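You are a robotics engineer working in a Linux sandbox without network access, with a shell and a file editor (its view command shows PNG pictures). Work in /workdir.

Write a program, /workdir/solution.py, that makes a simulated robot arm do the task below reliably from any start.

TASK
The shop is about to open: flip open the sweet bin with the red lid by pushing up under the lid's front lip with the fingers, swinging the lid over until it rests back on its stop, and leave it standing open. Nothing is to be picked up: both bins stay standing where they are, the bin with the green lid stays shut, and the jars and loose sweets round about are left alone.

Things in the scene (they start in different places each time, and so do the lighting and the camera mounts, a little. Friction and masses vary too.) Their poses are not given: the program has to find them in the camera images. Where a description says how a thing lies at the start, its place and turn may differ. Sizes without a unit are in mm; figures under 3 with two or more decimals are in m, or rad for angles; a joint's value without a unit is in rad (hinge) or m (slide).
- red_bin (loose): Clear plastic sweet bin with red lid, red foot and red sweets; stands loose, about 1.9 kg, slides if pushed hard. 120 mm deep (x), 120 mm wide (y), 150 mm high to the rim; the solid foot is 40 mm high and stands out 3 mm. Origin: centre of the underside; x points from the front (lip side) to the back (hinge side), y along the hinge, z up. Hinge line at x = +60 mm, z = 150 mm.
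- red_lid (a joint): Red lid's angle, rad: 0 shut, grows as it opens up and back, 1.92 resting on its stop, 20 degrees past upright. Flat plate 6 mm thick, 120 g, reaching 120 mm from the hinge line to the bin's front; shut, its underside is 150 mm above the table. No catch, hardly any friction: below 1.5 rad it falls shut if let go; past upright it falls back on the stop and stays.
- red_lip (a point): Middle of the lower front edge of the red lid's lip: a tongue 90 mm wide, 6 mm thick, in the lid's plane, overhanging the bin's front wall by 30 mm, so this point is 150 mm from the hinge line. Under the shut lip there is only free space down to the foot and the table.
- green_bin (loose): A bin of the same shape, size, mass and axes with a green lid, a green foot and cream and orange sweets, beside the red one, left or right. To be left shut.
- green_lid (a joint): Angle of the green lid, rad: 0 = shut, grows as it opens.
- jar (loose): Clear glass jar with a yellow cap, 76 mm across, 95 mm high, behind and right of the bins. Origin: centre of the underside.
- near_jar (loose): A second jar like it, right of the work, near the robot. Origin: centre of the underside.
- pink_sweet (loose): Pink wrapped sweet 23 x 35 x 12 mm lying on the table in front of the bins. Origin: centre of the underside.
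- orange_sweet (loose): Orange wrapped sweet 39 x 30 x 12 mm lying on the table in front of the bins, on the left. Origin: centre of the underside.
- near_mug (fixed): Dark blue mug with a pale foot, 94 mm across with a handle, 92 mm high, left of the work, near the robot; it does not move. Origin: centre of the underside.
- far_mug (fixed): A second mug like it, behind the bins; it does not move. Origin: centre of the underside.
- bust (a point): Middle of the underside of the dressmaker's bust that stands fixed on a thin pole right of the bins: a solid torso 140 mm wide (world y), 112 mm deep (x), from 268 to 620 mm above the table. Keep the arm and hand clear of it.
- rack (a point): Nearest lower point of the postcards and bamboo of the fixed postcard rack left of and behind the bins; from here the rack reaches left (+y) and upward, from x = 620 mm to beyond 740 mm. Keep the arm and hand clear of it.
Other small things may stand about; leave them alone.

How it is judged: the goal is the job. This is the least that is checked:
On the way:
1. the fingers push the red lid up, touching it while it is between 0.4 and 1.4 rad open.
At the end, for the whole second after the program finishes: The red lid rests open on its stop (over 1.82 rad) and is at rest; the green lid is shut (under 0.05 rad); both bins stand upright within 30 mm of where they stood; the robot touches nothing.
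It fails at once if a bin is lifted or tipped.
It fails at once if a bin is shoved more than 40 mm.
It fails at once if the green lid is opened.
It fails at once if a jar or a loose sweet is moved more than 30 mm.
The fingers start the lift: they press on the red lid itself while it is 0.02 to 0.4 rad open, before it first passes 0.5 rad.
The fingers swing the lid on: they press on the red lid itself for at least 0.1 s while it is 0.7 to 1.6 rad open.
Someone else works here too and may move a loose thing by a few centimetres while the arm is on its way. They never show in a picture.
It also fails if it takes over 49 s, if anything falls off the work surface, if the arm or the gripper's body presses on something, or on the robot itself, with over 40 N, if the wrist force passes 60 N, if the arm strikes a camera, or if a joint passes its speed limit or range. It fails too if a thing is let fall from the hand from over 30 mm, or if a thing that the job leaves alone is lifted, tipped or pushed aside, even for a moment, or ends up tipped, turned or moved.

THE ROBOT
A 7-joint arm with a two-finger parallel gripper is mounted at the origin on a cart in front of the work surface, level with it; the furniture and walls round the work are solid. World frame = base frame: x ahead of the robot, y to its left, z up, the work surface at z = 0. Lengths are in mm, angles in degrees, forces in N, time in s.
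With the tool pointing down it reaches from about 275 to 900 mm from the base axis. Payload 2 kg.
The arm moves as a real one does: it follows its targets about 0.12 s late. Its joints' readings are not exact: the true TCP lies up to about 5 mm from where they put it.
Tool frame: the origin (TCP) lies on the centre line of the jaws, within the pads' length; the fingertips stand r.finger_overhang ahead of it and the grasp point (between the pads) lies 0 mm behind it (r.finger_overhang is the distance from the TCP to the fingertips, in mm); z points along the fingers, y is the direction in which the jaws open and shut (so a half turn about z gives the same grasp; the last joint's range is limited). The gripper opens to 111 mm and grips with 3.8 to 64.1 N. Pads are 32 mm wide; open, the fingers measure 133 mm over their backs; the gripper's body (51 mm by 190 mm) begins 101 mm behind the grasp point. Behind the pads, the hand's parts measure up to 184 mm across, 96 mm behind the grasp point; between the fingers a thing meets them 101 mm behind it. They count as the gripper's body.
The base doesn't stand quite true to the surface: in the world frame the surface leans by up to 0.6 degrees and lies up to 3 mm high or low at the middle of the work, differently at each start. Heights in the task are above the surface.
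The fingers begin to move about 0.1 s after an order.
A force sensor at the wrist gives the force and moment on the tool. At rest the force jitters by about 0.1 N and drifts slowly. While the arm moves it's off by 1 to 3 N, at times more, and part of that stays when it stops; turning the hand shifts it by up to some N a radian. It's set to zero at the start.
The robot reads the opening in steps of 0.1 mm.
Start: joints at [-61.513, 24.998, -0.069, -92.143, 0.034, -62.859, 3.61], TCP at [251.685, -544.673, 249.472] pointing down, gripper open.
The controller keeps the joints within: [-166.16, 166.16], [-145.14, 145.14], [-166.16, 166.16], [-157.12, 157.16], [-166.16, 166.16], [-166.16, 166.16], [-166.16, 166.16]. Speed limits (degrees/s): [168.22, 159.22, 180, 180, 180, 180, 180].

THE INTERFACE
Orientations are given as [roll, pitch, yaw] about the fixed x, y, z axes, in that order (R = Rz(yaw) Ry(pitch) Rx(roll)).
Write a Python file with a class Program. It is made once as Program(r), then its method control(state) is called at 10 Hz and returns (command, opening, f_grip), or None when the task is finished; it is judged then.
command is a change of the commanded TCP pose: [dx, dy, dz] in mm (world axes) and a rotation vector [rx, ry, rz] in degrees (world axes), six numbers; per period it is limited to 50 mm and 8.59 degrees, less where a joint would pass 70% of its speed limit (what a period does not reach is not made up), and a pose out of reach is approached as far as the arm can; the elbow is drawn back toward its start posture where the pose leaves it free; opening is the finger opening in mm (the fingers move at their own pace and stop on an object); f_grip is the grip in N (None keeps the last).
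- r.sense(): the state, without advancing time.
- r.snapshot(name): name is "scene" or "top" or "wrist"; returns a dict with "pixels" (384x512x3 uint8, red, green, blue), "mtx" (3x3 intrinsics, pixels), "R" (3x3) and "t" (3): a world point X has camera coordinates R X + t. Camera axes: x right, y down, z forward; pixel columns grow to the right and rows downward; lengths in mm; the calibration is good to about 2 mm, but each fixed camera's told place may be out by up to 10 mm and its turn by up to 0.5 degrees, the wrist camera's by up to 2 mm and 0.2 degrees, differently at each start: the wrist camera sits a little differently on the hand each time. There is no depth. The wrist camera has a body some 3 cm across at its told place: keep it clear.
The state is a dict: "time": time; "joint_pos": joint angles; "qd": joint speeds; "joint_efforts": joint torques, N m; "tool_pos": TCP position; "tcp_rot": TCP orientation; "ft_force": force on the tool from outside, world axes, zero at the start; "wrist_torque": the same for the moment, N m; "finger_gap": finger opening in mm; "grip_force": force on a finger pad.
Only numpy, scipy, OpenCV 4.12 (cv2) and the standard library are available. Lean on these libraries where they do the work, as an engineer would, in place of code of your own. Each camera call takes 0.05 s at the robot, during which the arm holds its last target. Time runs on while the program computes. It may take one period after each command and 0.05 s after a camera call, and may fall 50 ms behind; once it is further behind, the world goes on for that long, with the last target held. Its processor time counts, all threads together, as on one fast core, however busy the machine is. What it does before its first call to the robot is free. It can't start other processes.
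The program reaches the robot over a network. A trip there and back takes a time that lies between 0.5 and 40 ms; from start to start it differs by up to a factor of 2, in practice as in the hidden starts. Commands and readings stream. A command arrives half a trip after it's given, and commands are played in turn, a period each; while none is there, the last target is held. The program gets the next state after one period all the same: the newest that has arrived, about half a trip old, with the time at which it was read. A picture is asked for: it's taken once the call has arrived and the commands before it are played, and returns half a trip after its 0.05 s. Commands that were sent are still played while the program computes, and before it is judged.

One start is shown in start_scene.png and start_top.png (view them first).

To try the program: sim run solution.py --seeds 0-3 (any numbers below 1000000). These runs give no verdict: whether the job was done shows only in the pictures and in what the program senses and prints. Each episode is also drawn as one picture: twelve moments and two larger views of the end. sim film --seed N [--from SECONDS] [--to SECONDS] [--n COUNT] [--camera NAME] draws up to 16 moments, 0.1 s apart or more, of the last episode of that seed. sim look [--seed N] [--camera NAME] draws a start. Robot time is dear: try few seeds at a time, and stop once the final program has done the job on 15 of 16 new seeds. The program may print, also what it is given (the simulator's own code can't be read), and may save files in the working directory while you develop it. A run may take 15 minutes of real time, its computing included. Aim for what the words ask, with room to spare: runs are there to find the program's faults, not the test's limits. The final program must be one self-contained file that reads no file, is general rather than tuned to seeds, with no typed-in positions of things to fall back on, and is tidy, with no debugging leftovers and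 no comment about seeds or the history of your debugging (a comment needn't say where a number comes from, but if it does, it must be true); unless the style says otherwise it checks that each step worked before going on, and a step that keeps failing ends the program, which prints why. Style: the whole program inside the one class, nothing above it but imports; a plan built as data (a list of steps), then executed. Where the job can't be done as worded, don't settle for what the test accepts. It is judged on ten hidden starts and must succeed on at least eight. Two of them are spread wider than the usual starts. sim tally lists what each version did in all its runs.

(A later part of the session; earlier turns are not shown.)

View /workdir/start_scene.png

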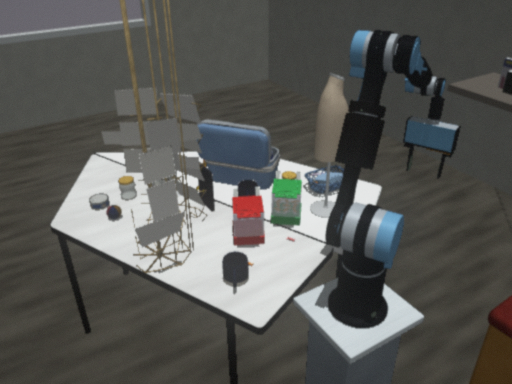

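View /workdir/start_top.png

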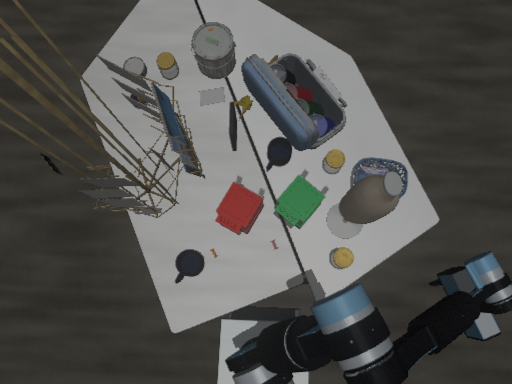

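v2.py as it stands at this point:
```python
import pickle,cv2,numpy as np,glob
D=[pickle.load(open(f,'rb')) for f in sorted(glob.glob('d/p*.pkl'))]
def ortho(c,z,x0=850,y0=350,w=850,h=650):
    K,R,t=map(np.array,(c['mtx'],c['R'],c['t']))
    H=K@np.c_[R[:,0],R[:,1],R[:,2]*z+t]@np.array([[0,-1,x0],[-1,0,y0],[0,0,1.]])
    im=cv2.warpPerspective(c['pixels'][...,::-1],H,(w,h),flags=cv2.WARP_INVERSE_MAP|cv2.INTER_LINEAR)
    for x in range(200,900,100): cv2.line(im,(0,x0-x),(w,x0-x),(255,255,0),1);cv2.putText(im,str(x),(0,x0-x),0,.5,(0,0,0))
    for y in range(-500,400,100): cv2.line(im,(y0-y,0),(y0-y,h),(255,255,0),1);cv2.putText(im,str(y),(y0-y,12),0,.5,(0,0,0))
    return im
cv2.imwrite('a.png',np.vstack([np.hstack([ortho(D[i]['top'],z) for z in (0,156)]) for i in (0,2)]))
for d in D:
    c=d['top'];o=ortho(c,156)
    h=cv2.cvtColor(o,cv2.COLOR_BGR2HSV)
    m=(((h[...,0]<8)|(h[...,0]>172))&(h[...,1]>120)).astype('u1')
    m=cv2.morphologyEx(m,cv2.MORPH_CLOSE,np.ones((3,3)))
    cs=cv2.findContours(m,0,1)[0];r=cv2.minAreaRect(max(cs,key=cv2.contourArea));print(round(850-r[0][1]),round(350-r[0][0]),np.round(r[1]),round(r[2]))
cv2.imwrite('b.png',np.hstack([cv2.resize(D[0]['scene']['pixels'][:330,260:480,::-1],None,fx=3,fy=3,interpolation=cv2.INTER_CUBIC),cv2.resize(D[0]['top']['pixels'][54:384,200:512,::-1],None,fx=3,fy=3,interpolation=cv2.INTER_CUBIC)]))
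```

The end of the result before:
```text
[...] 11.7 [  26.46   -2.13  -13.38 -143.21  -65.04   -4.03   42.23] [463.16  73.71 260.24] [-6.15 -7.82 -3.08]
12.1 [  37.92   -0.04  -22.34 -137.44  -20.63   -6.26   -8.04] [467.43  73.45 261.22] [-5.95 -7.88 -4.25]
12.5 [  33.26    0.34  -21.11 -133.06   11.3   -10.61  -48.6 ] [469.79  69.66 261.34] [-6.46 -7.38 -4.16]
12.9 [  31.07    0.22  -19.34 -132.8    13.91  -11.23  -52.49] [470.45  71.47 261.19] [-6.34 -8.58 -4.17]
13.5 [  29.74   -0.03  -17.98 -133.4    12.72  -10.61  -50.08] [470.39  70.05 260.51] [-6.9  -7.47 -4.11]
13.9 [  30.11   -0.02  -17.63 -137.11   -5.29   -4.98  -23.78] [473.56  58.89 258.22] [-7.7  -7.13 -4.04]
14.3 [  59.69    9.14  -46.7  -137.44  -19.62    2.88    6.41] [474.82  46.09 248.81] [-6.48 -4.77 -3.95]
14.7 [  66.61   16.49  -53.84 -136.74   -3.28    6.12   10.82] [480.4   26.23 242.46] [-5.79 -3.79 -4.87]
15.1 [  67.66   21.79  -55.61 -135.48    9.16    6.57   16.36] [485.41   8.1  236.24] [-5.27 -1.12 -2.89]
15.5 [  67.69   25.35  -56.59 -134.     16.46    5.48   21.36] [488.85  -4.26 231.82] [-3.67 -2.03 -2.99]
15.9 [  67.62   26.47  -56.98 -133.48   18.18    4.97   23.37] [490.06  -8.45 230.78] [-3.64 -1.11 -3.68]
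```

```bash
cd /workdir; cat > kin.py <<'E'
import numpy as np
from scipy.spatial.transform import Rotation as Rot
SG=[1,1,1,-1,1,-1,1];OFF=[(0,90,0),(0,0,528.2),(0,-78,0),(0,0,422.2),(0,-50,0),(0,0,344.2),(0,0,0)]
Q0=np.radians([-61.513,24.998,-0.069,-92.143,0.034,-62.859,3.61])
def rz(a):c,s=np.cos(a),np.sin(a);return np.array([[c,-s,0],[s,c,0],[0,0,1]])
def ry(a):c,s=np.cos(a),np.sin(a);return np.array([[c,0,s],[0,1,0],[-s,0,c]])
def fk(q):
    R=np.eye(3);p=np.array([0,0,307.6]);ax=[];ps=[]
    for i in range(7):
        ax.append(SG[i]*R[:,2 if i%2==0 else 1]);ps.append(p)
        R=R@(rz if i%2==0 else ry)(SG[i]*q[i]);p=p+R@OFF[i]
    ax=np.array(ax);ps=np.array(ps)
    return p,R@rz(np.pi),np.vstack([np.cross(ax,p-ps).T/1000,ax.T]),ps
def step(q,p,R):
    for k in range(3):
        a,B,J,_=fk(q);e=np.r_[(p-a)/1000,Rot.from_matrix(R@B.T).as_rotvec()]
        Ji=J.T@np.linalg.inv(J@J.T+1e-5*np.eye(6));dq=Ji@e
        if k==0: z=np.zeros(7);z[2]=-.1*q[2];dq+=z-Ji@J@z
        q=q+dq
    return q
def ori(h,al,sp): return Rot.from_euler('ZYZ',[h,90+al,180+sp],degrees=True).as_matrix()
E
cat > ex.py <<'E'
from kin import *
import pickle
np.set_printoptions(precision=1,suppress=True,linewidth=170)
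L,P=pickle.load(open('d/m0.pkl','rb'))
for p in P:
    s=p['state'];R=Rot.from_euler('xyz',s['tcp_rot'],degrees=True).as_matrix();c=p['wrist']
    print(R.T@(-np.array(c['R']).T@c['t']-s['tool_pos']))
q=Q0
for i,s in enumerate(L):
    q=step(q,s['tool_pos'],Rot.from_euler('xyz',s['tcp_rot'],degrees=True).as_matrix())
    if i%20==0:print(np.degrees(q)-s['joint_pos'])
def seg(q,a,b,n):
    out=[]
    for u in np.linspace(0,1,n):
        v=np.array(a)*(1-u)+np.array(b)*u;q=step(q,v[:3],ori(*v[3:]));out.append(q)
    return q,out
for lip in [(560,-95),(600,-140),(470,-25),(430,-60),(395,165),(350,130),(370,220),(470,120),(520,200)]:
  az=np.degrees(np.arctan2(lip[1],lip[0]))
  for off in (20,30,40,50):
    h=az-off;d=np.array([np.cos(np.radians(h)),np.sin(np.radians(h))]);o=[h,45,-90]
    W=[[252,-545,249,-65,90,0],[144,-308,330,-65,90,0],[294,-170,330,-45,90,-45],[340,0,330,h,90,-90],[*(lip-60*d),250,*o],[*(lip-40*d),120,*o],[*(lip+10*d),120,*o],[*(lip+50*d),240,*o],[*(lip+170*d),285,*o]]
    q=Q0;A=[]
    for k,(a,b) in enumerate(zip(W,W[1:])):
        q,out=seg(q,a,b,20)
        if k>=3:A+=out
    A=np.degrees(A);print(lip,off,'min',A.min(0),'max',A.max(0))
E
python3 ex.py
cat > v4.py <<'E'
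exec(open('v2.py').read().split("cv2.imwrite")[0])
T=[ortho(d['top'],0,700,-150,300,300) for d in D]
U=[ortho(d['top'],200,800,500,300,400) for d in D]
cv2.imwrite('a.png',np.vstack([np.hstack(T[:4]),np.hstack(T[4:]),np.hstack(U[:4])]))
E
python3 v4.py
```

View /workdir/a.png

```text
[  78.7   15.  -186.2]
[  78.7   15.1 -186.2]
[  78.7   15.1 -186.2]
[  78.7   15.1 -186.2]
[  78.7   15.1 -186.2]
[-0.  0. -0. -0.  0.  0. -0.]
[-2.8 -0.4  2.6 -0.4  0.1  0.  -0.2]
[-5.2 -0.8  4.8 -0.8  0.7  0.  -0.7]
[-5.5 -0.9  5.  -0.8  0.8  0.  -0.8]
[-6.2 -1.   5.7 -0.7  2.4  0.3 -2.2]
[-3.7 -0.6  3.8 -0.6  0.3  0.2 -0.1]
[-2.4 -0.4  2.3 -0.3 -0.2 -0.  -0. ]
[-117.1  -32.5  122.5  -16.8    8.2    0.1   -4.4]
(560, -95) 20 min [  -7.6   -8.2   -9.8 -148.3 -148.9  -67.9  -55.9] max [   1.1   27.9   16.2 -116.4    1.6  -11.7   81.6]
(560, -95) 30 min [  -6.9   -7.9   -3.8 -144.5 -128.6  -67.9  -46. ] max [   5.6   29.1   16.1 -116.8    1.7  -23.    78.5]
(560, -95) 40 min [  -7.6   -7.9   -1.4 -139.1 -108.9  -67.9  -36.2] max [  13.3   30.7   16.8 -115.6    1.9  -31.2   73.4]
(560, -95) 50 min [  -8.3   -8.1   -1.  -132.5  -90.6  -67.9  -26.3] max [  17.8   32.7   17.6 -114.     2.   -38.8   67.4]
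(600, -140) 20 min [ -11.1   -7.8  -12.3 -141.9 -146.1  -67.9  -52.5] max [  -0.9   30.    11.6 -110.1    1.7  -11.    78.2]
(600, -140) 30 min [ -10.4   -7.9   -3.8 -138.3 -125.5  -67.9  -42.6] max [   3.9   31.3   13.4 -110.2    1.8  -24.    74. ]
(600, -140) 40 min [  -9.1   -8.    -1.2 -132.8 -105.7  -67.9  -32.7] max [   9.5   33.    14.9 -108.9    1.9  -32.5   68.1]
(600, -140) 50 min [  -8.5   -8.1   -1.3 -126.2  -87.8  -67.9  -22.8] max [  13.    35.2   16.1 -107.1    2.   -40.1   61.9]
(470, -25) 20 min [ -21.7  -16.7   -4.9 -161.9 -152.3  -67.9  -62.4] max [   5.    25.1   40.5 -119.6    1.6  -13.4   88.2]
(470, -25) 30 min [  -6.4  -12.4   -3.3 -157.  -132.5  -67.9  -52.5] max [  13.    25.6   30.9 -119.7    1.7  -22.2   87.9]
(470, -25) 40 min [  -7.1  -10.2   -2.9 -151.  -112.7  -67.9  -42.7] max [  22.7   26.8   26.4 -119.8    1.8  -30.1   83.9]
(470, -25) 50 min [  -7.8   -8.8   -3.  -144.2  -94.1  -67.9  -32.8] max [  28.7   28.4   24.  -119.9    1.9  -37.6   78.2]
(430, -60) 20 min [ -25.6  -21.3   -3.3 -166.5 -153.4  -67.9  -57.6] max [  -0.3   25.3   42.  -119.7    1.6  -13.9   92.2]
(430, -60) 30 min [  -6.8  -14.5   -3.7 -161.3 -133.3  -67.9  -47.7] max [  11.1   24.9   33.1 -119.8    1.7  -22.3   92.4]
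(430, -60) 40 min [  -7.5  -11.4   -3.9 -155.  -113.3  -67.9  -37.8] max [  21.5   25.7   27.6 -119.9    1.8  -30.1   88.1]
(430, -60) 50 min [  -8.2   -9.3   -4.2 -148.1  -94.4  -67.9  -28. ] max [  27.3   27.2   24.3 -119.9    2.   -37.5   82.1]
(395, 165) 20 min [ -73.   -53.2    9.5 -177.5  -15.7  -67.9  -87.9] max [   5.7   -7.4  189.5 -119.4   93.6   44.9   -3.5]
(395, 165) 30 min [-138.  -130.5   10.1 -172.6  -96.6  -67.9  -78. ] max [   5.8   -7.5   98.8 -119.5    1.4  136.6   48.5]
(395, 165) 40 min [  -5.4  -19.5   -3.6 -158.1 -112.4  -67.9  -68.1] max [  45.5   25.2   66.4 -119.6    1.5  -30.2   88.3]
(395, 165) 50 min [  -6.1  -15.9   -4.1 -150.1  -94.2  -67.9  -58.2] max [  52.9   26.6   50.4 -119.7    1.6  -37.6   83.4]
(350, 130) 20 min [ -81.5  -44.5    9.6 -177.5   -6.6  -67.9 -120.8] max [   5.2   -6.8  227.1 -119.4  132.6   54.3  -13.2]
(350, 130) 30 min [-136.1 -124.2   10.2 -178.7 -109.7  -67.9  -75.7] max [   5.4   -7.5  113.5 -119.5    1.4  135.6   39.7]
(350, 130) 40 min [  -5.5  -25.4   -5.4 -164.8 -110.8  -67.9  -65.8] max [  48.1   24.1   76.5 -119.6    1.5  -30.9   95.6]
(350, 130) 50 min [  -6.2  -19.5   -6.1 -155.8  -92.8  -67.9  -55.9] max [  56.1   25.1   60.1 -119.7    1.6  -38.3   89.6]
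(370, 220) 20 min [ -64.9  -42.9    9.  -172.6   -4.8  -67.9  -95.8] max [   7.9   -7.3  188.  -119.3   92.    44.5  -25.9]
(370, 220) 30 min [-128.7 -129.2    9.6 -174.8  -95.3  -67.9  -85.9] max [   7.5   -7.4  120.8 -119.4    1.4  135.    48.3]
(370, 220) 40 min [  -4.9  -23.8   -2.9 -161.6 -111.4  -67.9  -76. ] max [  51.8   24.8   88.6 -119.5    1.4  -30.3   87.8]
(370, 220) 50 min [  -5.5  -18.5   -3.8 -150.6  -94.1  -67.9  -66.2] max [  58.7   26.5   64.  -119.6    1.5  -37.6   83.4]
(470, 120) 20 min [-150.2 -133.5   10.  -171.1  -73.4  -67.9  -79.6] max [   3.9   -7.5   96.  -119.5    1.4  145.8   58.3]
(470, 120) 30 min [  -5.3  -14.7   -2.7 -156.9 -131.4  -67.9  -69.7] max [  29.1   25.8   49.4 -119.6    1.5  -22.2   85.1]
(470, 120) 40 min [  -5.9  -12.4   -2.3 -150.1 -112.1  -67.9  -59.8] max [  36.    27.1   38.5 -119.6    1.6  -30.2   81.9]
(470, 120) 50 min [  -6.6  -10.7   -2.5 -143.2  -93.8  -67.9  -49.9] max [  42.4   28.8   33.4 -119.7    1.7  -37.7   76.9]
(520, 200) 20 min [ -17.8  -12.4   -7.6 -154.  -147.5  -67.9  -86.2] max [  29.5   27.2   54.7 -118.1    1.3  -12.4   79.6]
(520, 200) 30 min [  -4.8  -11.1   -2.5 -147.7 -128.4  -67.9  -76.3] max [  34.1   28.4   39.2 -118.3    1.4  -22.9   77.7]
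(520, 200) 40 min [  -5.5  -10.2   -0.7 -141.5 -109.2  -67.9  -66.5] max [  39.    29.9   34.  -117.1    1.5  -31.1   73.9]
(520, 200) 50 min [  -6.2   -9.4   -0.6 -135.2  -91.4  -67.9  -56.6] max [  44.8   31.9   31.4 -115.5    1.6  -38.7   69. ]
```

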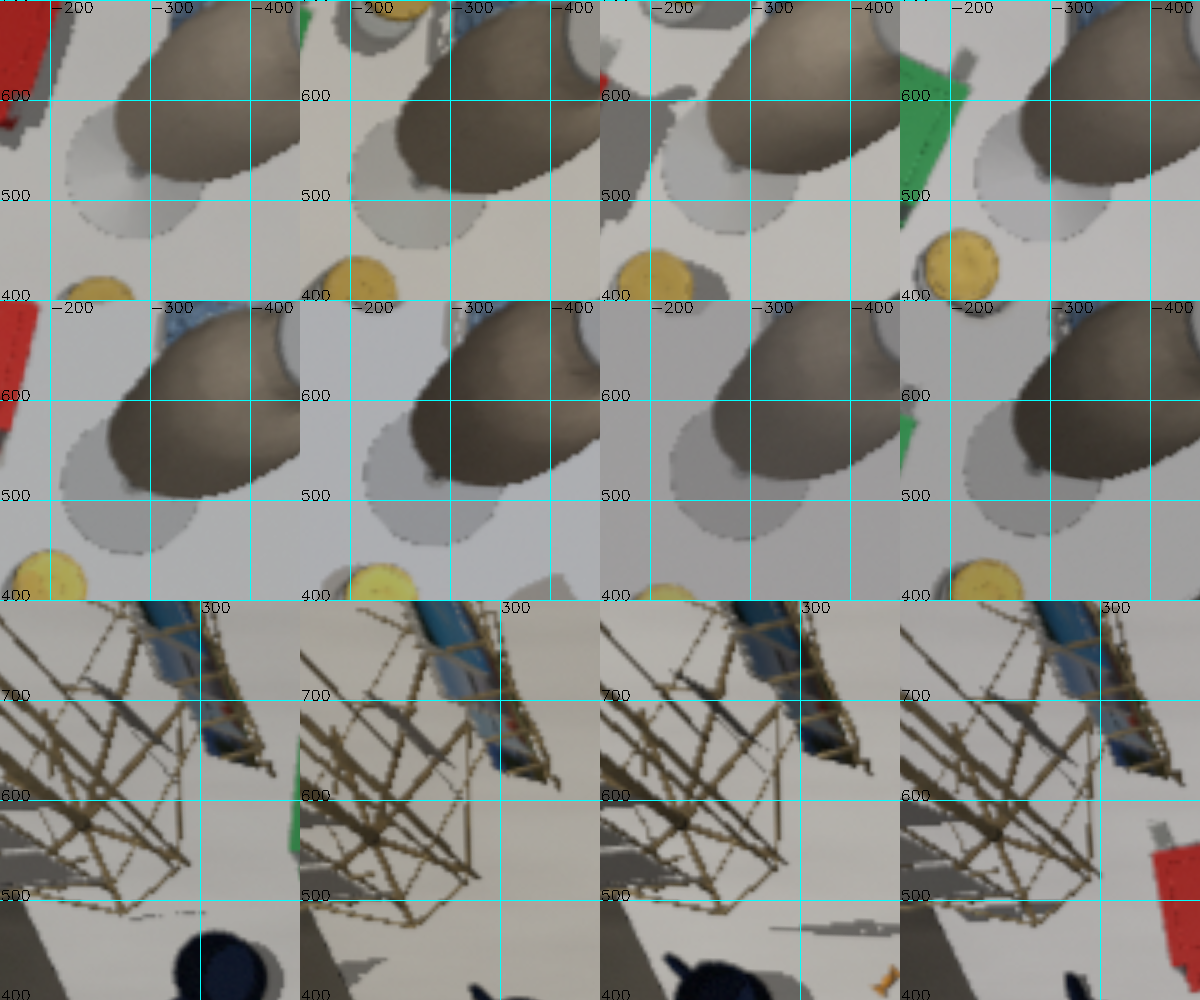

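```bash
cd /workdir; cat > v5.py <<'E'
import pickle,cv2,numpy as np
L,P=pickle.load(open('d/m0.pkl','rb'))
o=[]
for im in (P[4]['wrist']['pixels'][30:220,200:380],P[2]['wrist']['pixels'][70:260,40:220]):
    f=im.astype('f4');k=0 if not o else 1
    c=f[...,k]-np.maximum(f[...,1-k],f[...,2]);s=c/(f[...,k]+10)
    g=lambda a:cv2.cvtColor(np.clip(a,0,255).astype('u1'),cv2.COLOR_GRAY2BGR)
    o.append(cv2.resize(np.hstack([im[...,::-1],g(c*2),g(s*300)]),None,fx=3,fy=3,interpolation=0))
cv2.imwrite('a.png',np.vstack(o));print(P[4]['wrist']['pixels'][125:175:1,290].tolist())
E
python3 v5.py
```

View /workdir/a.png

```text
[[148, 26, 23], [152, 28, 23], [157, 25, 21], [162, 29, 27], [161, 26, 23], [161, 29, 25], [163, 28, 24], [161, 25, 22], [160, 23, 20], [161, 26, 23], [162, 26, 24], [161, 26, 22], [161, 24, 20], [162, 27, 25], [160, 23, 20], [162, 27, 25], [161, 25, 21], [162, 27, 25], [161, 27, 23], [158, 26, 21], [150, 26, 22], [148, 24, 20], [156, 25, 20], [160, 27, 23], [156, 24, 23], [149, 25, 22], [148, 27, 23], [157, 25, 22], [164, 30, 26], [160, 27, 23], [150, 28, 24], [146, 25, 23], [154, 25, 21], [160, 24, 21], [160, 25, 17], [159, 25, 19], [153, 23, 18], [140, 24, 22], [116, 23, 22], [94, 35, 34], [86, 54, 53], [88, 69, 70], [88, 73, 73], [90, 75, 76], [90, 75, 75], [89, 73, 73], [88, 73, 73], [89, 75, 75], [90, 74, 73], [90, 73, 73]]
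```

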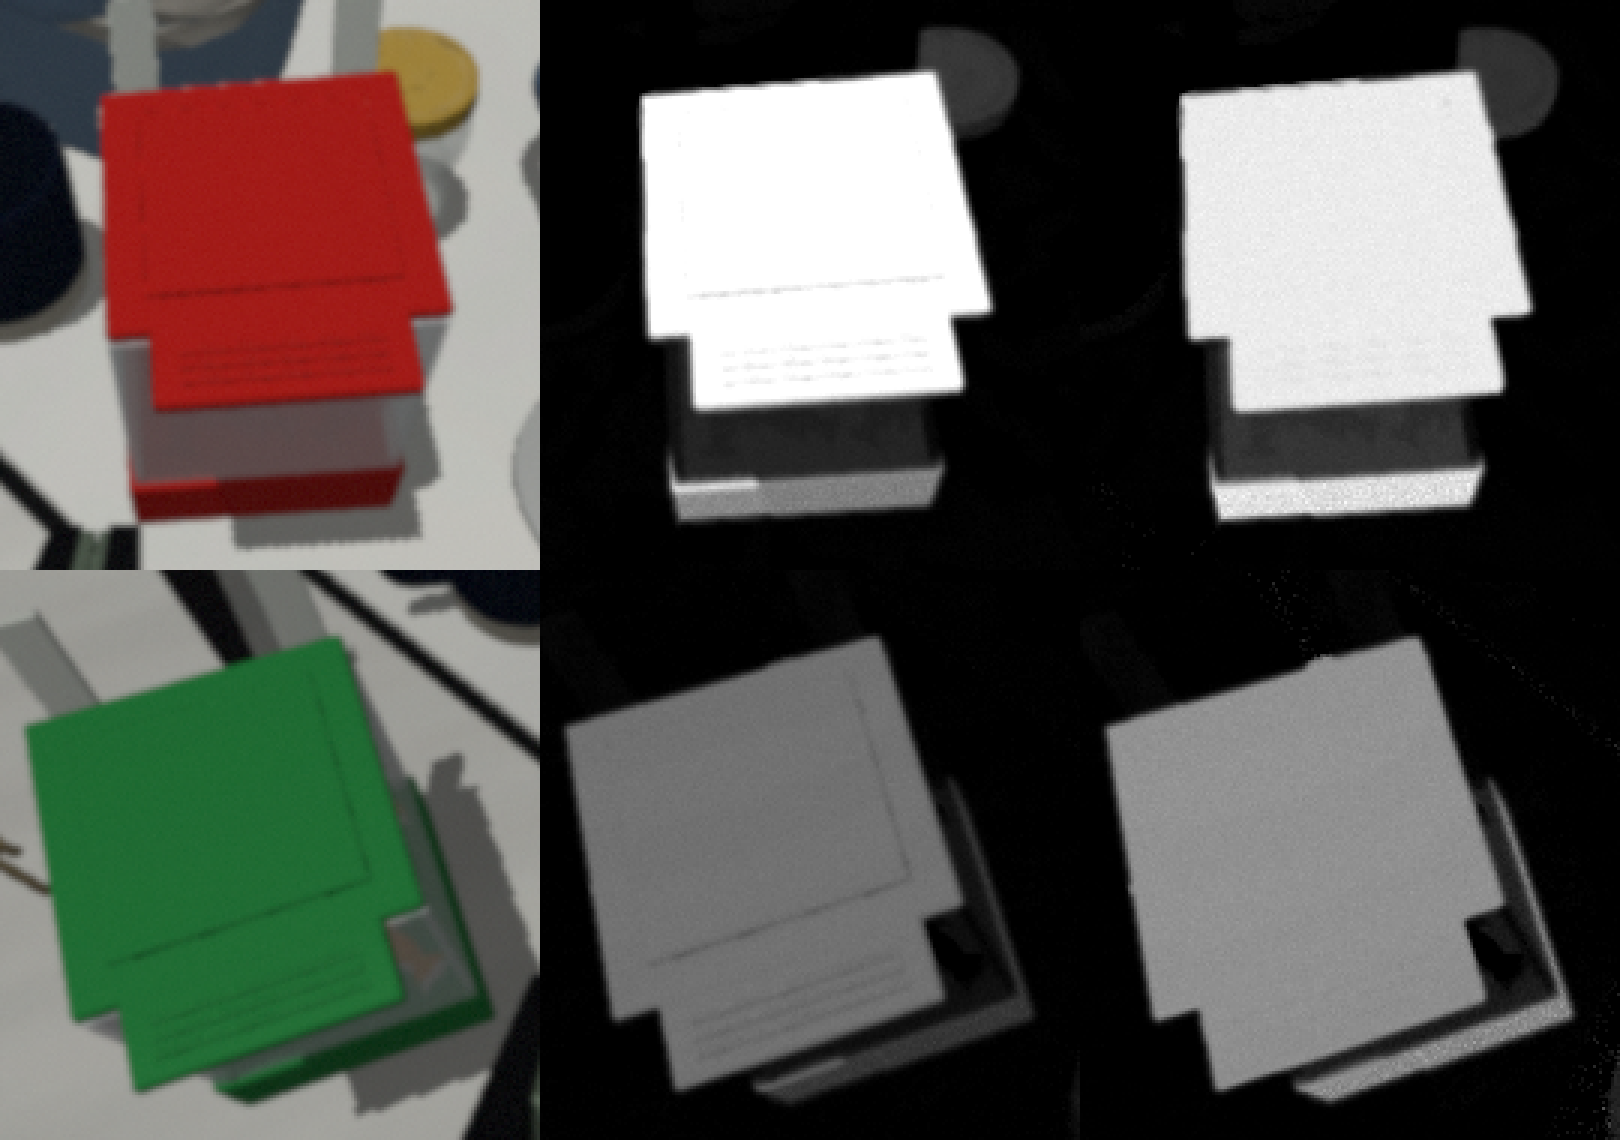

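```bash
cd /workdir; cat > solution.py <<'E'
import cv2
import numpy as np
from scipy.ndimage import map_coordinates
from scipy.optimize import least_squares
from scipy.spatial.transform import Rotation


class Program:
    """Flips the red lid open with the backs of the shut fingers.

    The hand points forward and down with its long side upright and its camera
    on the left, so it is narrow between the bust and the rack.  It comes in
    from the left of the line base-bin, which keeps the wrist off its
    singularity and the elbow off its limit.

    Units are mm, rad, N and s.  A bin pose is [x, y, z, yaw]; a hand pose is
    (TCP position, Rotation).
    """

    class StepFailed(Exception):
        """A step did not have the effect it should have."""

    PERIOD = 0.1
    ATTEMPTS = 3

    # Bin and lid, in the bin's frame.
    HINGE_X, RIM_Z, LID_THICKNESS, LID_LENGTH, STOP_ANGLE = 60.0, 150.0, 6.0, 150.0, 1.92
    LIP_X = HINGE_X - LID_LENGTH
    OUTLINE = np.array([[60, 60], [-60, 60], [-60, 45], [-90, 45],
                        [-90, -45], [-60, -45], [-60, -60], [60, -60]], float)
    RED, GREEN = 0, 1                       # colour channels

    # Arm and hand.
    SHOULDER = np.array([0.0, 0.0, 308.0])
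    WRIST_TO_TCP = 344.0
    TIP_HALF_WIDTH, TIP_HALF_THICKNESS = 16.0, 9.0
    UNDERSIDE = np.array([[x, y, z] for x in (-26, 26) for y, z in (
        (-11, 11), (-11, -30), (-50, -96), (-75, -96), (-95, -96), (-95, -120), (-95, -150))], float)

    # The motion.  The "nose" is the foremost upper corner of the fingertips.
    TUCK_RADIUS, TUCK_HEIGHT = 340.0, 330.0
    PITCH = np.radians(45)                  # fingers below the horizontal
    STANDOFF = 30.0                         # nose in front of the lip
    DEPTH = 18.0                            # nose in under the lip
    HEADROOM = 12.0                         # fingers below the lip on the way in
    PURCHASE = 22.0                         # nose to lip edge late in the swing
    CHECK_ANGLE, RELEASE_ANGLE = 0.35, 1.72
    FORCE_LIMIT = 6.0                       # the lid takes about 1 N
    SHIFT_LIMIT = 6.0                       # more, between two looks, and the bin has moved

    def __init__(self, r):
        self.r = r
        self.state = r.sense()
        self.target = self.measured_pose()
        self.red = self.green = None
        self.heading = self.sideways = None
        # Each step: name, action, arguments, step to resume from if it fails.
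        self.plan = [
            ("find the bins", self.survey, (), "find the bins"),
            ("draw the hand in", self.tuck, (), "draw the hand in"),
            ("swing round to the bin", self.swing_round, (), "swing round to the bin"),
            ("look from above", self.line_up, (260.0, 25.0), "look from above"),
            ("line up with the lip", self.line_up, (190.0, self.SHIFT_LIMIT), "look from above"),
            ("lower in front of the lip", self.go_low, (-self.STANDOFF, 60.0), "look from above"),
            ("slide under the lip", self.go_low, (self.DEPTH, 40.0), "look from above"),
            ("start the lift", self.start_lift, (), "look from above"),
            ("check the lid is lifted", self.check_lid, (self.CHECK_ANGLE, 0.17), "look from above"),
            ("swing the lid over", self.swing_lid, (self.CHECK_ANGLE, self.RELEASE_ANGLE, 4.0), "look from above"),
            ("withdraw", self.withdraw, (), "withdraw"),
            ("check the lid is on its stop", self.check_lid, (self.STOP_ANGLE, 0.15), "look from above"),
        ]
        self.commands = self.execute()

    def control(self, state):
        self.state = state
        command = next(self.commands, None)
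        return None if command is None else (command, 0.0, 20.0)

    def execute(self):
        """Runs the plan, yielding one command a period."""
        names = [step[0] for step in self.plan]
        failures = dict.fromkeys(names, 0)
        index = 0
        while index < len(self.plan):
            name, action, arguments, resume = self.plan[index]
            try:
                yield from action(*arguments)
                index += 1
            except self.StepFailed as reason:
                failures[name] += 1
                print(f"{self.state['time']:.1f} s: '{name}' failed: {reason}")
                if names.index(resume) < index:
                    yield from self.back_out()
                if failures[name] == self.ATTEMPTS:
                    print(f"Giving up: '{name}' failed {self.ATTEMPTS} times.")
                    return
                index = names.index(resume)
        print("The red lid stands open on its stop.")

    # ---- Steps

    def survey(self):
        yield from self.settle()
        picture = self.r.snapshot("top")
        self.red = self.find_bin(picture, self.RED)
        self.green = self.find_bin(picture, self.GREEN)
        if self.red is None or self.green is None:
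            raise self.StepFailed("the top camera does not show both lids")
        self.choose_approach()

    def tuck(self):
        position, rotation = self.target
        inward = position[:2] * self.TUCK_RADIUS / np.hypot(*position[:2])
        yield from self.reach((np.r_[inward, self.TUCK_HEIGHT], rotation), 200.0)
        if self.state["finger_gap"] > 3.0:
            raise self.StepFailed("the fingers did not shut")

    def swing_round(self):
        """Circles the base, close in, turning the hand to its working side."""
        position, rotation = self.target
        lip = self.to_world(self.red, [self.LIP_X, 0, 0])
        bearings = np.arctan2(position[1], position[0]), np.arctan2(lip[1], lip[0])
        turns = rotation.as_euler("xyz")[2], self.heading + np.pi / 2

        def path(u):
            bearing, turn = np.interp(u, (0, 1), bearings), np.interp(u, (0, 1), turns)
            return (np.r_[self.TUCK_RADIUS * np.cos(bearing), self.TUCK_RADIUS * np.sin(bearing), self.TUCK_HEIGHT],
                    Rotation.from_euler("xyz", [np.pi, 0, turn]))

        yield from self.follow(path, 0.8 + max(np.ptp(bearings), np.ptp(turns)) / 0.9)
        yield from self.reach(path(1.0), 100.0)

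    def line_up(self, height, tolerance):
        """Hovers before the lip until the wrist camera finds the bin where it is expected."""
        for _ in range(self.ATTEMPTS):
            yield from self.reach(self.hand_pose(self.LIP_X - self.STANDOFF, height), 120.0)
            picture = self.r.snapshot("wrist")
            self.red, shift = self.find_red_again(picture)
            green = self.find_bin(picture, self.GREEN, self.green)
            if green is not None:
                self.green = green
            if shift > self.SHIFT_LIMIT or green is not None:
                self.choose_approach()
            if shift < tolerance:
                return
        raise self.StepFailed("the red bin is not in the same place twice")

    def go_low(self, depth, speed):
        """Moves the nose below the lip's level, `depth` past its edge, and checks the bin is still there."""
        pose = self.hand_pose(self.LIP_X + depth, self.entry_height())
        yield from self.reach(pose, speed, guarded=True)
        seen, shift = self.find_red_again(self.r.snapshot("wrist"))
        if shift > self.SHIFT_LIMIT:
            self.red = seen
            raise self.StepFailed(f"the red bin has moved {shift:.0f} mm")

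    def start_lift(self):
        yield from self.move(self.pushing_pose(0.0), 30.0, guarded=True)
        yield from self.swing_lid(0.0, self.CHECK_ANGLE, 1.5)

    def swing_lid(self, start, end, duration):
        yield from self.follow(lambda u: self.pushing_pose(start + u * (end - start)), duration, guarded=True)
        yield from self.settle()

    def withdraw(self):
        yield from self.reach(self.hand_pose(self.LIP_X + self.STANDOFF, self.TUCK_HEIGHT - 40.0), 100.0)

    def check_lid(self, expected, tolerance):
        for _ in range(self.ATTEMPTS):
            angle = self.lid_angle(self.r.snapshot("wrist"))
            if angle is not None and abs(angle - expected) < tolerance:
                return
            yield from self.settle()
        seen = "is not to be seen" if angle is None else f"stands at {angle:.2f} rad"
        raise self.StepFailed(f"the lid {seen}; expected {expected:.2f} rad")

    def back_out(self):
        """Pulls the fingers level out in front of the lip, then up above the lids."""
        position, rotation = self.target
        inward = np.array([np.cos(self.red[3]), np.sin(self.red[3]), 0.0])
        clear = self.hand_pose(self.LIP_X - self.STANDOFF, 190.0)[0]
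        position = position - max(0.0, (position - clear) @ inward) * inward
        yield from self.move((position, rotation), 80.0)
        yield from self.move((np.r_[position[:2], max(position[2], clear[2])], rotation), 120.0)
        yield from self.settle()

    # ---- Geometry

    @staticmethod
    def to_world(bin_pose, points):
        return Rotation.from_euler("z", bin_pose[3]).apply(points) + bin_pose[:3]

    def skew(self):
        """Angle from the bin's axis to the hand's heading."""
        return self.heading - self.red[3]

    def finger_slope(self):
        """Slope of the fingers as seen along the hinge."""
        return np.arctan2(np.tan(self.PITCH), np.cos(self.skew()))

    def entry_height(self):
        return self.RIM_Z - self.DEPTH * np.tan(self.finger_slope()) - self.HEADROOM

    def hand_pose(self, x, z):
        """Hand pose that puts the nose at (x, z) in the red bin's frame."""
        rotation = Rotation.from_euler("ZYZ", [self.heading, np.pi / 2 + self.PITCH, np.pi / 2])
        lead = self.TIP_HALF_WIDTH * np.sin(self.skew())
        tip = self.to_world(self.red, [x - abs(lead), self.sideways + lead, z])
        return tip - rotation.apply([0, self.TIP_HALF_THICKNESS, self.r.finger_overhang]), rotation

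    def pushing_pose(self, angle):
        """Hand pose that holds the lid at `angle`.

        While the lid is flatter than the fingers its edge rides on their back,
        and they ease outward so that friction cannot wedge it; from then on the
        nose pushes on its underside.
        """
        slope = self.finger_slope()
        past_edge = np.interp(angle, (0, slope), (self.DEPTH / np.cos(slope), self.PURCHASE))
        along = max(slope, angle)
        return self.hand_pose(self.HINGE_X - self.LID_LENGTH * np.cos(angle) + past_edge * np.cos(along),
                              self.RIM_Z + self.LID_LENGTH * np.sin(angle) - past_edge * np.sin(along))

    def choose_approach(self):
        """Picks the hand's heading and its place along the lip."""
        lip = self.to_world(self.red, [self.LIP_X, 0, 0])
        bearing = np.arctan2(lip[1], lip[0])
        options = []
        for offset in range(18, 64, 3):
            for self.sideways in (0.0, -18.0, 18.0):
                self.heading = bearing - np.radians(offset)
                if abs(self.skew()) < np.radians(62):
                    options.append((self.approach_cost(offset), self.heading, self.sideways))
        if not options:
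            raise self.StepFailed("the red bin's lip is turned out of the arm's reach")
        _, self.heading, self.sideways = min(options)

    def approach_cost(self, offset):
        """Cost of the present heading, `offset` degrees right of the line from the base."""
        poses = [self.hand_pose(self.LIP_X + depth, self.entry_height()) for depth in (-self.STANDOFF, self.DEPTH)]
        position, rotation = poses[0]
        stretch = np.linalg.norm(position - rotation.apply([0, 0, self.WRIST_TO_TCP]) - self.SHOULDER)
        hand = np.vstack([p + turn.apply(self.UNDERSIDE) for p, turn in poses])
        local = Rotation.from_euler("z", -self.green[3]).apply(hand - self.green[:3])
        nearest = np.clip(local, [self.LIP_X, -63, 0], [63, 63, self.RIM_Z + self.LID_THICKNESS])
        gap = np.linalg.norm(local - nearest, axis=1).min()
        terms = [np.degrees(self.skew()) / 25,      # square on to the lip
                 self.sideways / 20,                # in its middle
                 (offset - 28) / 14,                # camera not swung far to the left
                 max(0, 26 - offset) / 4,           # wrist off its singularity
                 max(0, 335 - stretch) / 12,        # elbow off its limit
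                 max(0, 40 - gap) / 7]              # clear of the green bin
        return np.sum(np.square(terms))

    # ---- Motion

    def measured_pose(self):
        return np.array(self.state["tool_pos"]), Rotation.from_euler("xyz", self.state["tcp_rot"], degrees=True)

    def command_to(self, pose):
        change = np.r_[pose[0] - self.target[0], (pose[1] * self.target[1].inv()).as_rotvec(degrees=True)]
        self.target = pose
        return change

    def follow(self, path, duration, guarded=False):
        """Runs smoothly along path(0..1); if guarded, stops at a force the lid cannot account for."""
        count = max(2, round(duration / self.PERIOD))
        rest_force = np.array(self.state["ft_force"])
        for u in np.arange(1, count + 1) / count:
            force = np.linalg.norm(self.state["ft_force"] - rest_force)
            if guarded and force > self.FORCE_LIMIT:
                yield self.command_to(self.measured_pose())
                raise self.StepFailed(f"the hand met {force:.1f} N")
            yield self.command_to(path(u * u * (3 - 2 * u)))

    def move(self, pose, speed, guarded=False):
        position, rotation = self.target
        shift, turn = pose[0] - position, (pose[1] * rotation.inv()).as_rotvec()
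        duration = 0.3 + max(np.linalg.norm(shift) / speed, np.linalg.norm(turn) / 0.35)
        yield from self.follow(lambda u: (position + u * shift, Rotation.from_rotvec(u * turn) * rotation),
                               duration, guarded)

    def settle(self):
        """Waits for the TCP to stand still."""
        for period in range(12):
            before = self.measured_pose()[0]
            yield np.zeros(6)
            if period >= 2 and np.linalg.norm(self.measured_pose()[0] - before) < 0.3:
                return

    def reach(self, pose, speed, guarded=False):
        """Moves to a pose and makes up any motion the controller dropped."""
        for _ in range(self.ATTEMPTS):
            if not self.is_near(self.target, pose):
                yield from self.move(pose, speed, guarded)
            yield from self.settle()
            if self.is_near(self.measured_pose(), pose):
                return
            self.target = self.measured_pose()
        raise self.StepFailed("the arm cannot reach the pose")

    @staticmethod
    def is_near(pose, other):
        return np.linalg.norm(pose[0] - other[0]) < 1.5 and (pose[1] * other[1].inv()).magnitude() < 0.015

    # ---- Vision

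    @staticmethod
    def project(picture, points):
        rays = (points @ np.transpose(picture["R"]) + picture["t"]) @ np.transpose(picture["mtx"])
        return rays[:, :2] / rays[:, 2:]

    @staticmethod
    def purity(picture, channel):
        """How far one colour channel outweighs the others, 0 to 1; shading hardly changes it."""
        planes = list(cv2.split(np.asarray(picture["pixels"], np.float32)))
        main = planes.pop(channel)
        return np.clip((main - np.maximum(*planes)) / (main + 15), 0, 1)

    def find_red_again(self, picture):
        """The red bin's pose, and how far its lip is from where it was taken to be."""
        seen = self.find_bin(picture, self.RED, self.red)
        if seen is None:
            raise self.StepFailed("the wrist camera does not show the shut red lid")
        before, now = (self.to_world(pose, [self.LIP_X, 0, 0]) for pose in (self.red, seen))
        return seen, np.linalg.norm(now - before)

    def find_bin(self, picture, channel, last=None):
        """Pose of the shut bin of this colour, searched round `last` or ahead of the arm; None if not seen."""
        purity = self.purity(picture, channel)
        if last is None:
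            match = self.match_lid(picture, purity, np.array([580.0, 0.0, 0.0]), 400.0, 4.0, np.arange(-72, 73, 6))
        else:
            match = self.match_lid(picture, purity, last[:3], 190.0, 3.0,
                                   np.degrees(last[3]) + np.arange(-30, 31, 5))
        if match is None:
            return None
        return self.fit_outline(picture, purity, match, height_spread=0.3 if last is None else 3.0)

    def match_lid(self, picture, purity, centre, radius, cell, yaws):
        """Coarse pose: the lid's shape matched in the picture laid flat on the lid's plane."""
        size, half = int(2 * radius / cell), int(115 / cell)
        rotation = np.asarray(picture["R"])
        corner = centre + [-radius, -radius, self.RIM_Z + self.LID_THICKNESS]
        to_image = picture["mtx"] @ np.c_[cell * rotation[:, :2], rotation @ corner + picture["t"]]
        flat = cv2.warpPerspective(purity, to_image, (size, size), flags=cv2.INTER_LINEAR | cv2.WARP_INVERSE_MAP)
        level = cv2.blur(flat, (int(60 / cell),) * 2).max()
        if level < 0.2:
            return None
        flat = np.clip(2 * flat / level - 0.7, 0, 1)
        best_score, best = 0.5, None
        for yaw in np.radians(yaws):
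            outline = self.to_world(np.r_[0, 0, 0, yaw], np.c_[self.OUTLINE, np.zeros(len(self.OUTLINE))])
            shape = np.zeros((2 * half + 1,) * 2, np.uint8)
            cv2.fillPoly(shape, [np.round(outline[:, :2] / cell + half).astype(np.int32)], 1)
            scores = cv2.matchTemplate(flat, self.contrast_weights(shape, round(12 / cell)), cv2.TM_CCORR)
            _, score, _, place = cv2.minMaxLoc(scores)
            if score > best_score:
                best_score, best = score, np.r_[corner[:2] + (np.array(place) + half) * cell, centre[2], yaw]
        return best

    @staticmethod
    def contrast_weights(shape, width):
        """Weights giving the mean inside a shape minus the mean in a band round it."""
        band = cv2.dilate(shape, cv2.getStructuringElement(cv2.MORPH_ELLIPSE, (2 * width + 1,) * 2)) - shape
        return np.float32(shape) / max(1, cv2.countNonZero(shape)) - np.float32(band) / max(1, cv2.countNonZero(band))

    def silhouette(self, picture, bin_pose):
        """Points on the shut lid's visible rim and their outward normals, in the bin's frame."""
        camera = -np.transpose(picture["R"]) @ picture["t"]
        camera = Rotation.from_euler("z", -bin_pose[3]).apply(camera - bin_pose[:3])
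        points, normals = [], []
        for start, end in zip(self.OUTLINE, np.roll(self.OUTLINE, -1, axis=0)):
            length = np.linalg.norm(end - start)
            along = (end - start) / length
            normal = np.array([along[1], -along[0]])
            side_shows = (camera[:2] - start) @ normal > 0
            for distance in np.arange(6, length - 5, 3):
                points.append([*(start + distance * along), self.RIM_Z + (0 if side_shows else self.LID_THICKNESS)])
                normals.append([*normal, 0])
        return np.array(points), np.array(normals)

    def fit_outline(self, picture, purity, pose, height_spread):
        """Fine pose: the lid's rim fitted to the colour edges; None if too little of it fits."""
        points, normals = self.silhouette(picture, pose)
        height = pose[2]
        for span in (10.0, 6.0, 4.0):
            rim = self.project(picture, self.to_world(pose, points))
            tangent = self.project(picture, self.to_world(pose, points + np.cross([0, 0, 1], normals))) - rim
            across = tangent[:, ::-1] * [-1, 1] / np.linalg.norm(tangent, axis=1, keepdims=True)
            steps = np.linspace(-span, span, 33)
            samples = rim[:, None] + steps[:, None] * across[:, None]
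            profile = map_coordinates(purity, [samples[..., 1], samples[..., 0]], order=1, cval=np.nan)
            level = np.nanmedian(profile[:, 0]) if np.isfinite(profile[:, 0]).any() else 1.0
            off_lid = profile < 0.6 * level
            first = off_lid.argmax(axis=1)
            found = np.flatnonzero((first > 0) & np.isfinite(profile).all(axis=1))
            if len(found) < 0.4 * len(points):
                return None
            inner, outer = profile[found, first[found] - 1], profile[found, first[found]]
            offsets = steps[first[found] - 1] + (steps[1] - steps[0]) * (inner - 0.6 * level) / (inner - outer)
            edges = rim[found] + offsets[:, None] * across[found]

            def misfit(trial):
                errors = (self.project(picture, self.to_world(trial, points[found])) - edges) * across[found]
                return np.r_[errors.sum(axis=1), (trial[2] - height) / height_spread]

            fit = least_squares(misfit, pose, loss="soft_l1", f_scale=0.5, x_scale=[1, 1, 1, 0.01], max_nfev=12)
            pose = fit.x
        return pose if np.sum(np.abs(fit.fun) < 1.2) > 0.4 * len(points) else None

    def lid_angle(self, picture):
        """The angle at which the red lid's shape best matches the picture; None if none does."""
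        purity = self.purity(picture, self.RED)[::2, ::2]
        best_score, best = 0.15, None
        for angle in np.arange(0.0, 2.1, 0.03):
            shape = np.zeros(purity.shape, np.uint8)
            for face in (0.0, self.LID_THICKNESS / 2, self.LID_THICKNESS):
                plate = np.c_[self.OUTLINE - [self.HINGE_X, 0], np.full(len(self.OUTLINE), face)]
                plate = Rotation.from_euler("y", angle).apply(plate) + [self.HINGE_X, 0, self.RIM_Z]
                pixels = self.project(picture, self.to_world(self.red, plate)) / 2
                cv2.fillPoly(shape, [np.round(pixels).astype(np.int32)], 1)
            score = np.sum(purity * self.contrast_weights(shape, 3))
            if score > best_score:
                best_score, best = score, angle
        return best
E
cat > tv.py <<'E'
import pickle,glob,time,numpy as np,cv2
from solution import Program
np.set_printoptions(precision=1,suppress=True)
D=[pickle.load(open(f,'rb')) for f in sorted(glob.glob('d/p*.pkl'))]
class R:
    finger_overhang=11.
    def sense(s):return D[0]['state']
p=Program(R());f=lambda x:None if x is None else x*[1,1,1,57.3]
T=[]
for d in D:
    t=time.process_time();p.red=p.find_bin(d['top'],0);p.green=p.find_bin(d['top'],1);t1=time.process_time();p.choose_approach()
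    print(f(p.red),f(p.green),round(np.degrees(p.heading)),p.sideways,round(t1-t,2),round(time.process_time()-t1,2))
    im=cv2.resize(d['top']['pixels'][...,::-1],None,fx=3,fy=3,interpolation=cv2.INTER_CUBIC)
    for b in (p.red,p.green):
        cv2.polylines(im,[(p.project(d['top'],p.to_world(b,np.c_[p.OUTLINE,[154]*8]))*3+1).round().astype('i4')],1,(255,255,0))
    T.append(im[450:780,570:1020])
cv2.imwrite('a.png',np.vstack([np.hstack(T[:4]),np.hstack(T[4:8])]))
L,P=pickle.load(open('d/m0.pkl','rb'))
r=p.find_bin(D[0]['top'],0);g=p.find_bin(D[0]['top'],1)
for q in P:
    t=time.process_time();a=p.find_bin(q['wrist'],0,r);t=time.process_time()-t
    p.red=r if a is None else a
    print(f(a),f(p.find_bin(q['wrist'],1,g)),p.lid_angle(q['wrist']),round(t,2))
E
python3 tv.py
```

View /workdir/a.png

```text
[ 646.6 -121.9   -0.   -18.3] [611.9 151.5  -0.   -5.7] -36 0.0 0.08 0.01
[559.9 111.3  -0.    8.6] [611.7 -70.   -0.  -17.2] -33 18.0 0.05 0.01
[562.2 -65.4  -0.  -27.8] [533.7 118.4  -0.  -18.5] -48 -18.0 0.05 0.0
[508.2 185.8  -0.    9.9] [ 549.9 -119.6   -0.   -25.1] -26 18.0 0.05 0.01
[613.1 -98.1  -0.  -13. ] [549.7 117.   -0.  -29.5] -47 0.0 0.05 0.0
[483.7 156.9  -0.   -9.3] [556.    3.2  -0.  -15.3] -25 18.0 0.05 0.0
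[536.  125.4   0.   -0.9] [539.7 -23.5   0.  -22.2] -29 18.0 0.05 0.0
[514.  118.6  -0.  -22.6] [513.3 -72.9  -0.  -19. ] -22 18.0 0.05 0.01
None None None 0.0
[ 651.3 -118.7    0.1  -17.4] [609.8 158.8   0.3  -4.4] 0.0 0.03
[ 653.  -119.9   -3.3  -17.4] [608.5 158.8   1.4  -4.5] 0.0 0.03
[ 653.1 -123.    -0.6  -17.3] [609.9 155.3   1.9  -4.5] 0.0 0.03
[ 650.8 -117.3   -0.4  -17.3] [608.1 161.3   0.6  -4.4] 0.0 0.03
```

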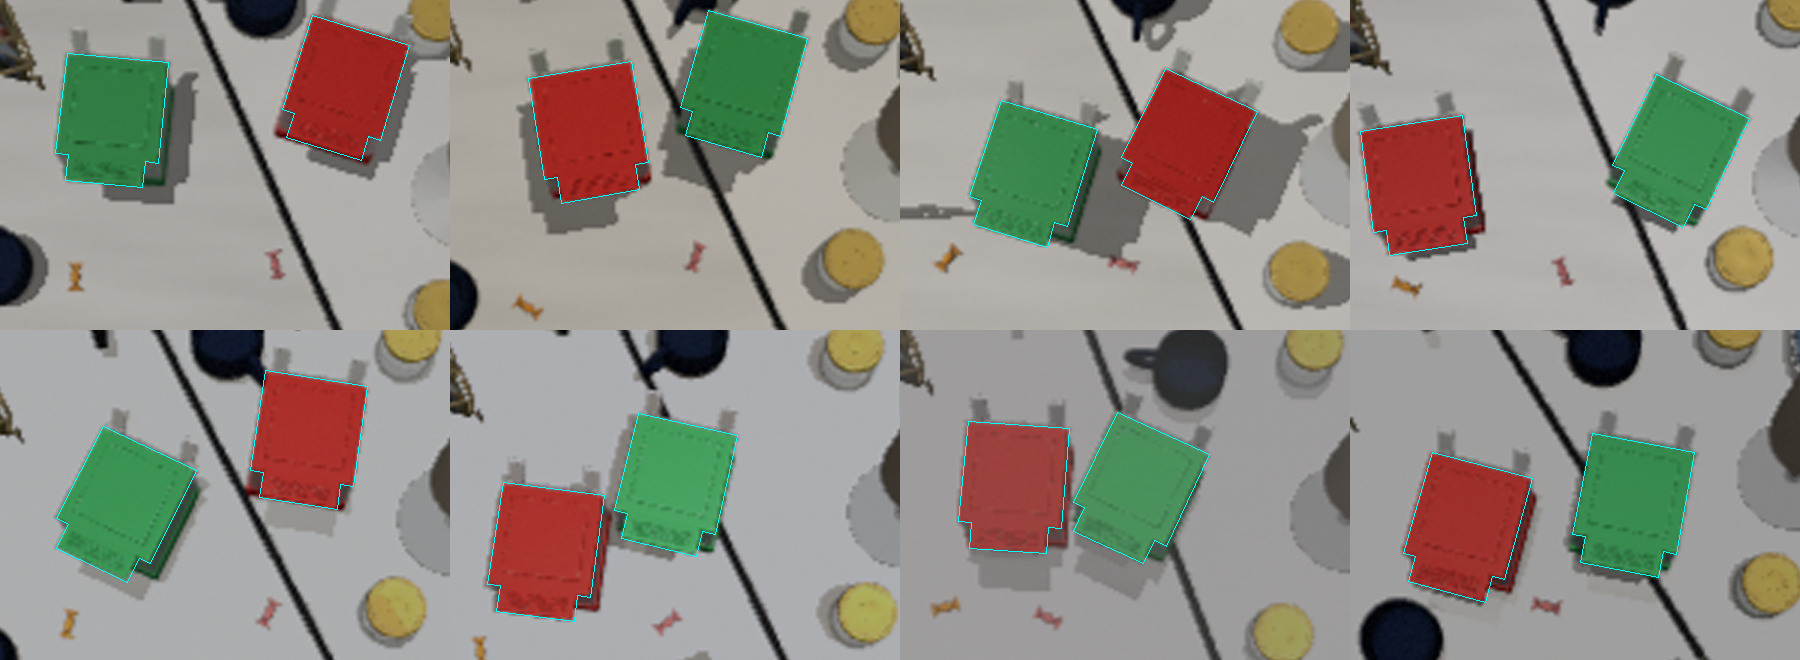

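```bash
cd /workdir; cat > mc.py <<'E'
from kin import *
import sys,io,contextlib
from solution import Program
from multiprocessing import Pool
np.set_printoptions(precision=0,suppress=True,linewidth=190)
class Rb:
    finger_overhang=11.
    def __init__(s):s.q=Q0.copy();s.t=0
    def sense(s):
        p,R,_,_=fk(s.q);return dict(time=s.t,tool_pos=p,tcp_rot=Rot.from_matrix(R).as_euler('xyz',degrees=True),ft_force=np.zeros(3),finger_gap=0)
    def snapshot(s,n):return n
H=np.array([[x,y,z] for x in(-26,26) for y in(-95,-50,0,50,95) for z in(-96,-125,-150,-185)]+[[x,y,z] for x in(-16,16) for y in(-10,10) for z in(11,-30,-60)]+[[95,15,-186],[80,15,-170],[80,30,-186],[80,0,-186]])
def box(P,lo,hi):return np.linalg.norm(P-np.clip(P,lo,hi),axis=1).min()
def one(k):
    g=np.random.default_rng(k);w=1.0 if k%2 else 1.35
    while 1:
        u=lambda c,h:c+g.uniform(-h,h)*w
        A=np.array([u(545,68),u(148,40),0,np.radians(u(-10,20))]);B=np.array([u(580,68),u(-60,62),0,np.radians(u(-20,14))])
        if A[1]-B[1]>148:break
    red,green=(A,B) if g.random()<.5 else (B,A)
    r=Rb();p=Program(r);p.find_bin=lambda pic,c,last=None:(red,green)[c].copy();p.plan=[s for s in p.plan if s[1]!=p.check_lid]
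    P,R,_,_=fk(r.q);Q=[];m=np.full(4,1e9)
    with contextlib.redirect_stdout(io.StringIO()) as o:
      while (c:=p.control(r.sense())) is not None:
        c=c[0];P=P+c[:3];R=Rot.from_rotvec(c[3:],degrees=True).as_matrix()@R;r.q=step(r.q,P,R);r.t+=.1;Q.append(r.q)
        h=H@R.T+P
        m=np.minimum(m,[box(h,[470,-355,268],[586,-213,620]),box(h,[620,225,150],[800,600,900]),box((h-green[:3])@rz(green[3]),[-90,-63,0],[63,63,156]),h[h[:,2]<1e9][:40,2].min()])
    Q=np.degrees(Q)
    return np.r_[k,red[:2],np.degrees(red[3]),np.degrees(p.skew()),p.sideways,m,Q[:,3].min(),Q[:,4].min(),Q[:,5].max(),abs(Q[:,6]).max(),abs(Q[:,2]).max(),abs(np.diff(Q,axis=0)).max()*10,r.t,'stands' in o.getvalue()]
if __name__=='__main__':
    X=np.array(Pool(4).map(one,range(240)))
    print('k x y yaw skew side | bust rack green low | q4 q5 q6 q7 q3 qd T ok')
    for s in (X[1::2],X[::2]):print(np.percentile(s,[0,5,50,95,100],axis=0))
    for j,sg in((6,1),(7,1),(8,1),(10,1),(15,-1),(4,1)):print(j);print(X[np.argsort(sg*X[:,j])[:3]])
E
OMP_NUM_THREADS=1 python3 mc.py
```

```text
k x y yaw skew side | bust rack green low | q4 q5 q6 q7 q3 qd T ok
[[   1.  482. -122.  -34.  -61.  -18.   29.    0.    0.  104. -154. -151.  -46.   76.   18.   55.   22.    1.]
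 [  13.  489. -108.  -31.  -50.  -18.   74.   22.   22.  112. -150. -129.  -45.   81.   20.   57.   22.    1.]
 [ 120.  562.   -2.  -14.  -19.    0.   83.  103.   84.  121. -148. -107.  -36.   82.   25.   65.   22.    1.]
 [ 227.  634.  181.    6.   13.   18.   86.  183.  184.  122. -147.  -88.  -22.   86.   31.   79.   23.    1.]
 [ 239.  646.  188.   10.   22.   18.   86.  217.  197.  122. -142.  -78.  -12.   88.   32.  114.   23.    1.]]
[[   0.  456. -138.  -39.  -60.  -18.   42.    0.    0.  104. -154. -151.  -46.   71.   15.   52.   22.    1.]
 [  12.  485. -129.  -36.  -50.  -18.   64.   10.   16.  112. -152. -135.  -45.   76.   17.   57.   22.    1.]
 [ 119.  570.   -1.  -16.  -17.    0.   83.  109.   90.  121. -148. -112.  -34.   83.   25.   66.   22.    1.]
 [ 226.  657.  189.   11.   15.   18.   86.  197.  193.  122. -142.  -83.  -21.   86.   31.   88.   23.    1.]
 [ 238.  671.  201.   16.   22.   18.   87.  211.  225.  122. -136.  -73.  -12.   93.   32.  118.   23.    1.]]
6
[[  25.  562. -122.  -29.  -23.  -18.   29.  217.   26.  121. -152. -111.  -36.   86.   23.   64.   22.    1.]
 [ 112.  491. -131.  -20.  -54.    0.   42.  208.   30.  110. -148.  -78.  -46.   86.   25.   52.   22.    1.]
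 [  38.  577. -121.  -36.  -11.    0.   44.  190.   94.  122. -148. -112.  -32.   82.   22.   66.   22.    1.]]
7
[[ 124.  597.  179.   15.  -37.    0.   82.    0.  101.  117. -148. -113.  -38.   82.   23.   67.   22.    1.]
 [ 179.  602.  183.    8.  -26.    0.   83.    0.   74.  120. -148. -118.  -34.   82.   23.   71.   23.    1.]
 [ 170.  598.  198.    9.  -26.    0.   82.    0.  217.  120. -148. -117.  -34.   82.   23.   71.   23.    1.]]
8
[[  56.  621.  -53.  -30.   -1.    0.   86.  143.    0.  122. -148. -129.  -23.   82.   21.   78.   22.    1.]
 [  36.  562.  -29.  -20.  -22.   18.   84.  108.    0.  121. -149. -103.  -39.   83.   26.   64.   22.    1.]
 [ 111.  602.  -27.  -31.   -3.    0.   85.  125.    0.  122. -147. -118.  -28.   81.   22.   69.   22.    1.]]
10
[[ 164.  518. -115.   -2.  -60.    0.   74.  192.   26.  104. -154. -102.  -44.   93.   25.   59.   22.    1.]
 [ 239.  557.   -5.  -14.  -26.  -18.   83.  119.   22.  120. -154. -112.  -37.   88.   26.   65.   22.    1.]
 [ 150.  550.  -29.  -11.  -35.  -18.   83.  135.   19.  118. -154. -107.  -41.   89.   26.   62.   22.    1.]]
15
[[ 132.  650.   -4.  -16.   -3.  -18.   86.  129.   25.  122. -150. -151.  -13.   84.   20.  118.   22.    1.]
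 [  27.  640.  -72.  -29.    5.  -18.   84.  184.   22.  122. -150. -151.  -12.   84.   20.  114.   22.    1.]
 [ 230.  671.  -77.   -4.  -30.  -18.   84.  174.   35.  119. -146. -140.  -25.   82.   15.   94.   22.    1.]]
4
[[ 131.  532. -112.   -6.  -61.    0.   73.  174.   82.  104. -149.  -91.  -45.   88.   23.   55.   22.    1.]
 [ 164.  518. -115.   -2.  -60.    0.   74.  192.   26.  104. -154. -102.  -44.   93.   25.   59.   22.    1.]
 [ 156.  502. -101.  -10.  -58.  -18.   63.  197.   17.  106. -152.  -88.  -45.   91.   24.   53.   22.    1.]]
```

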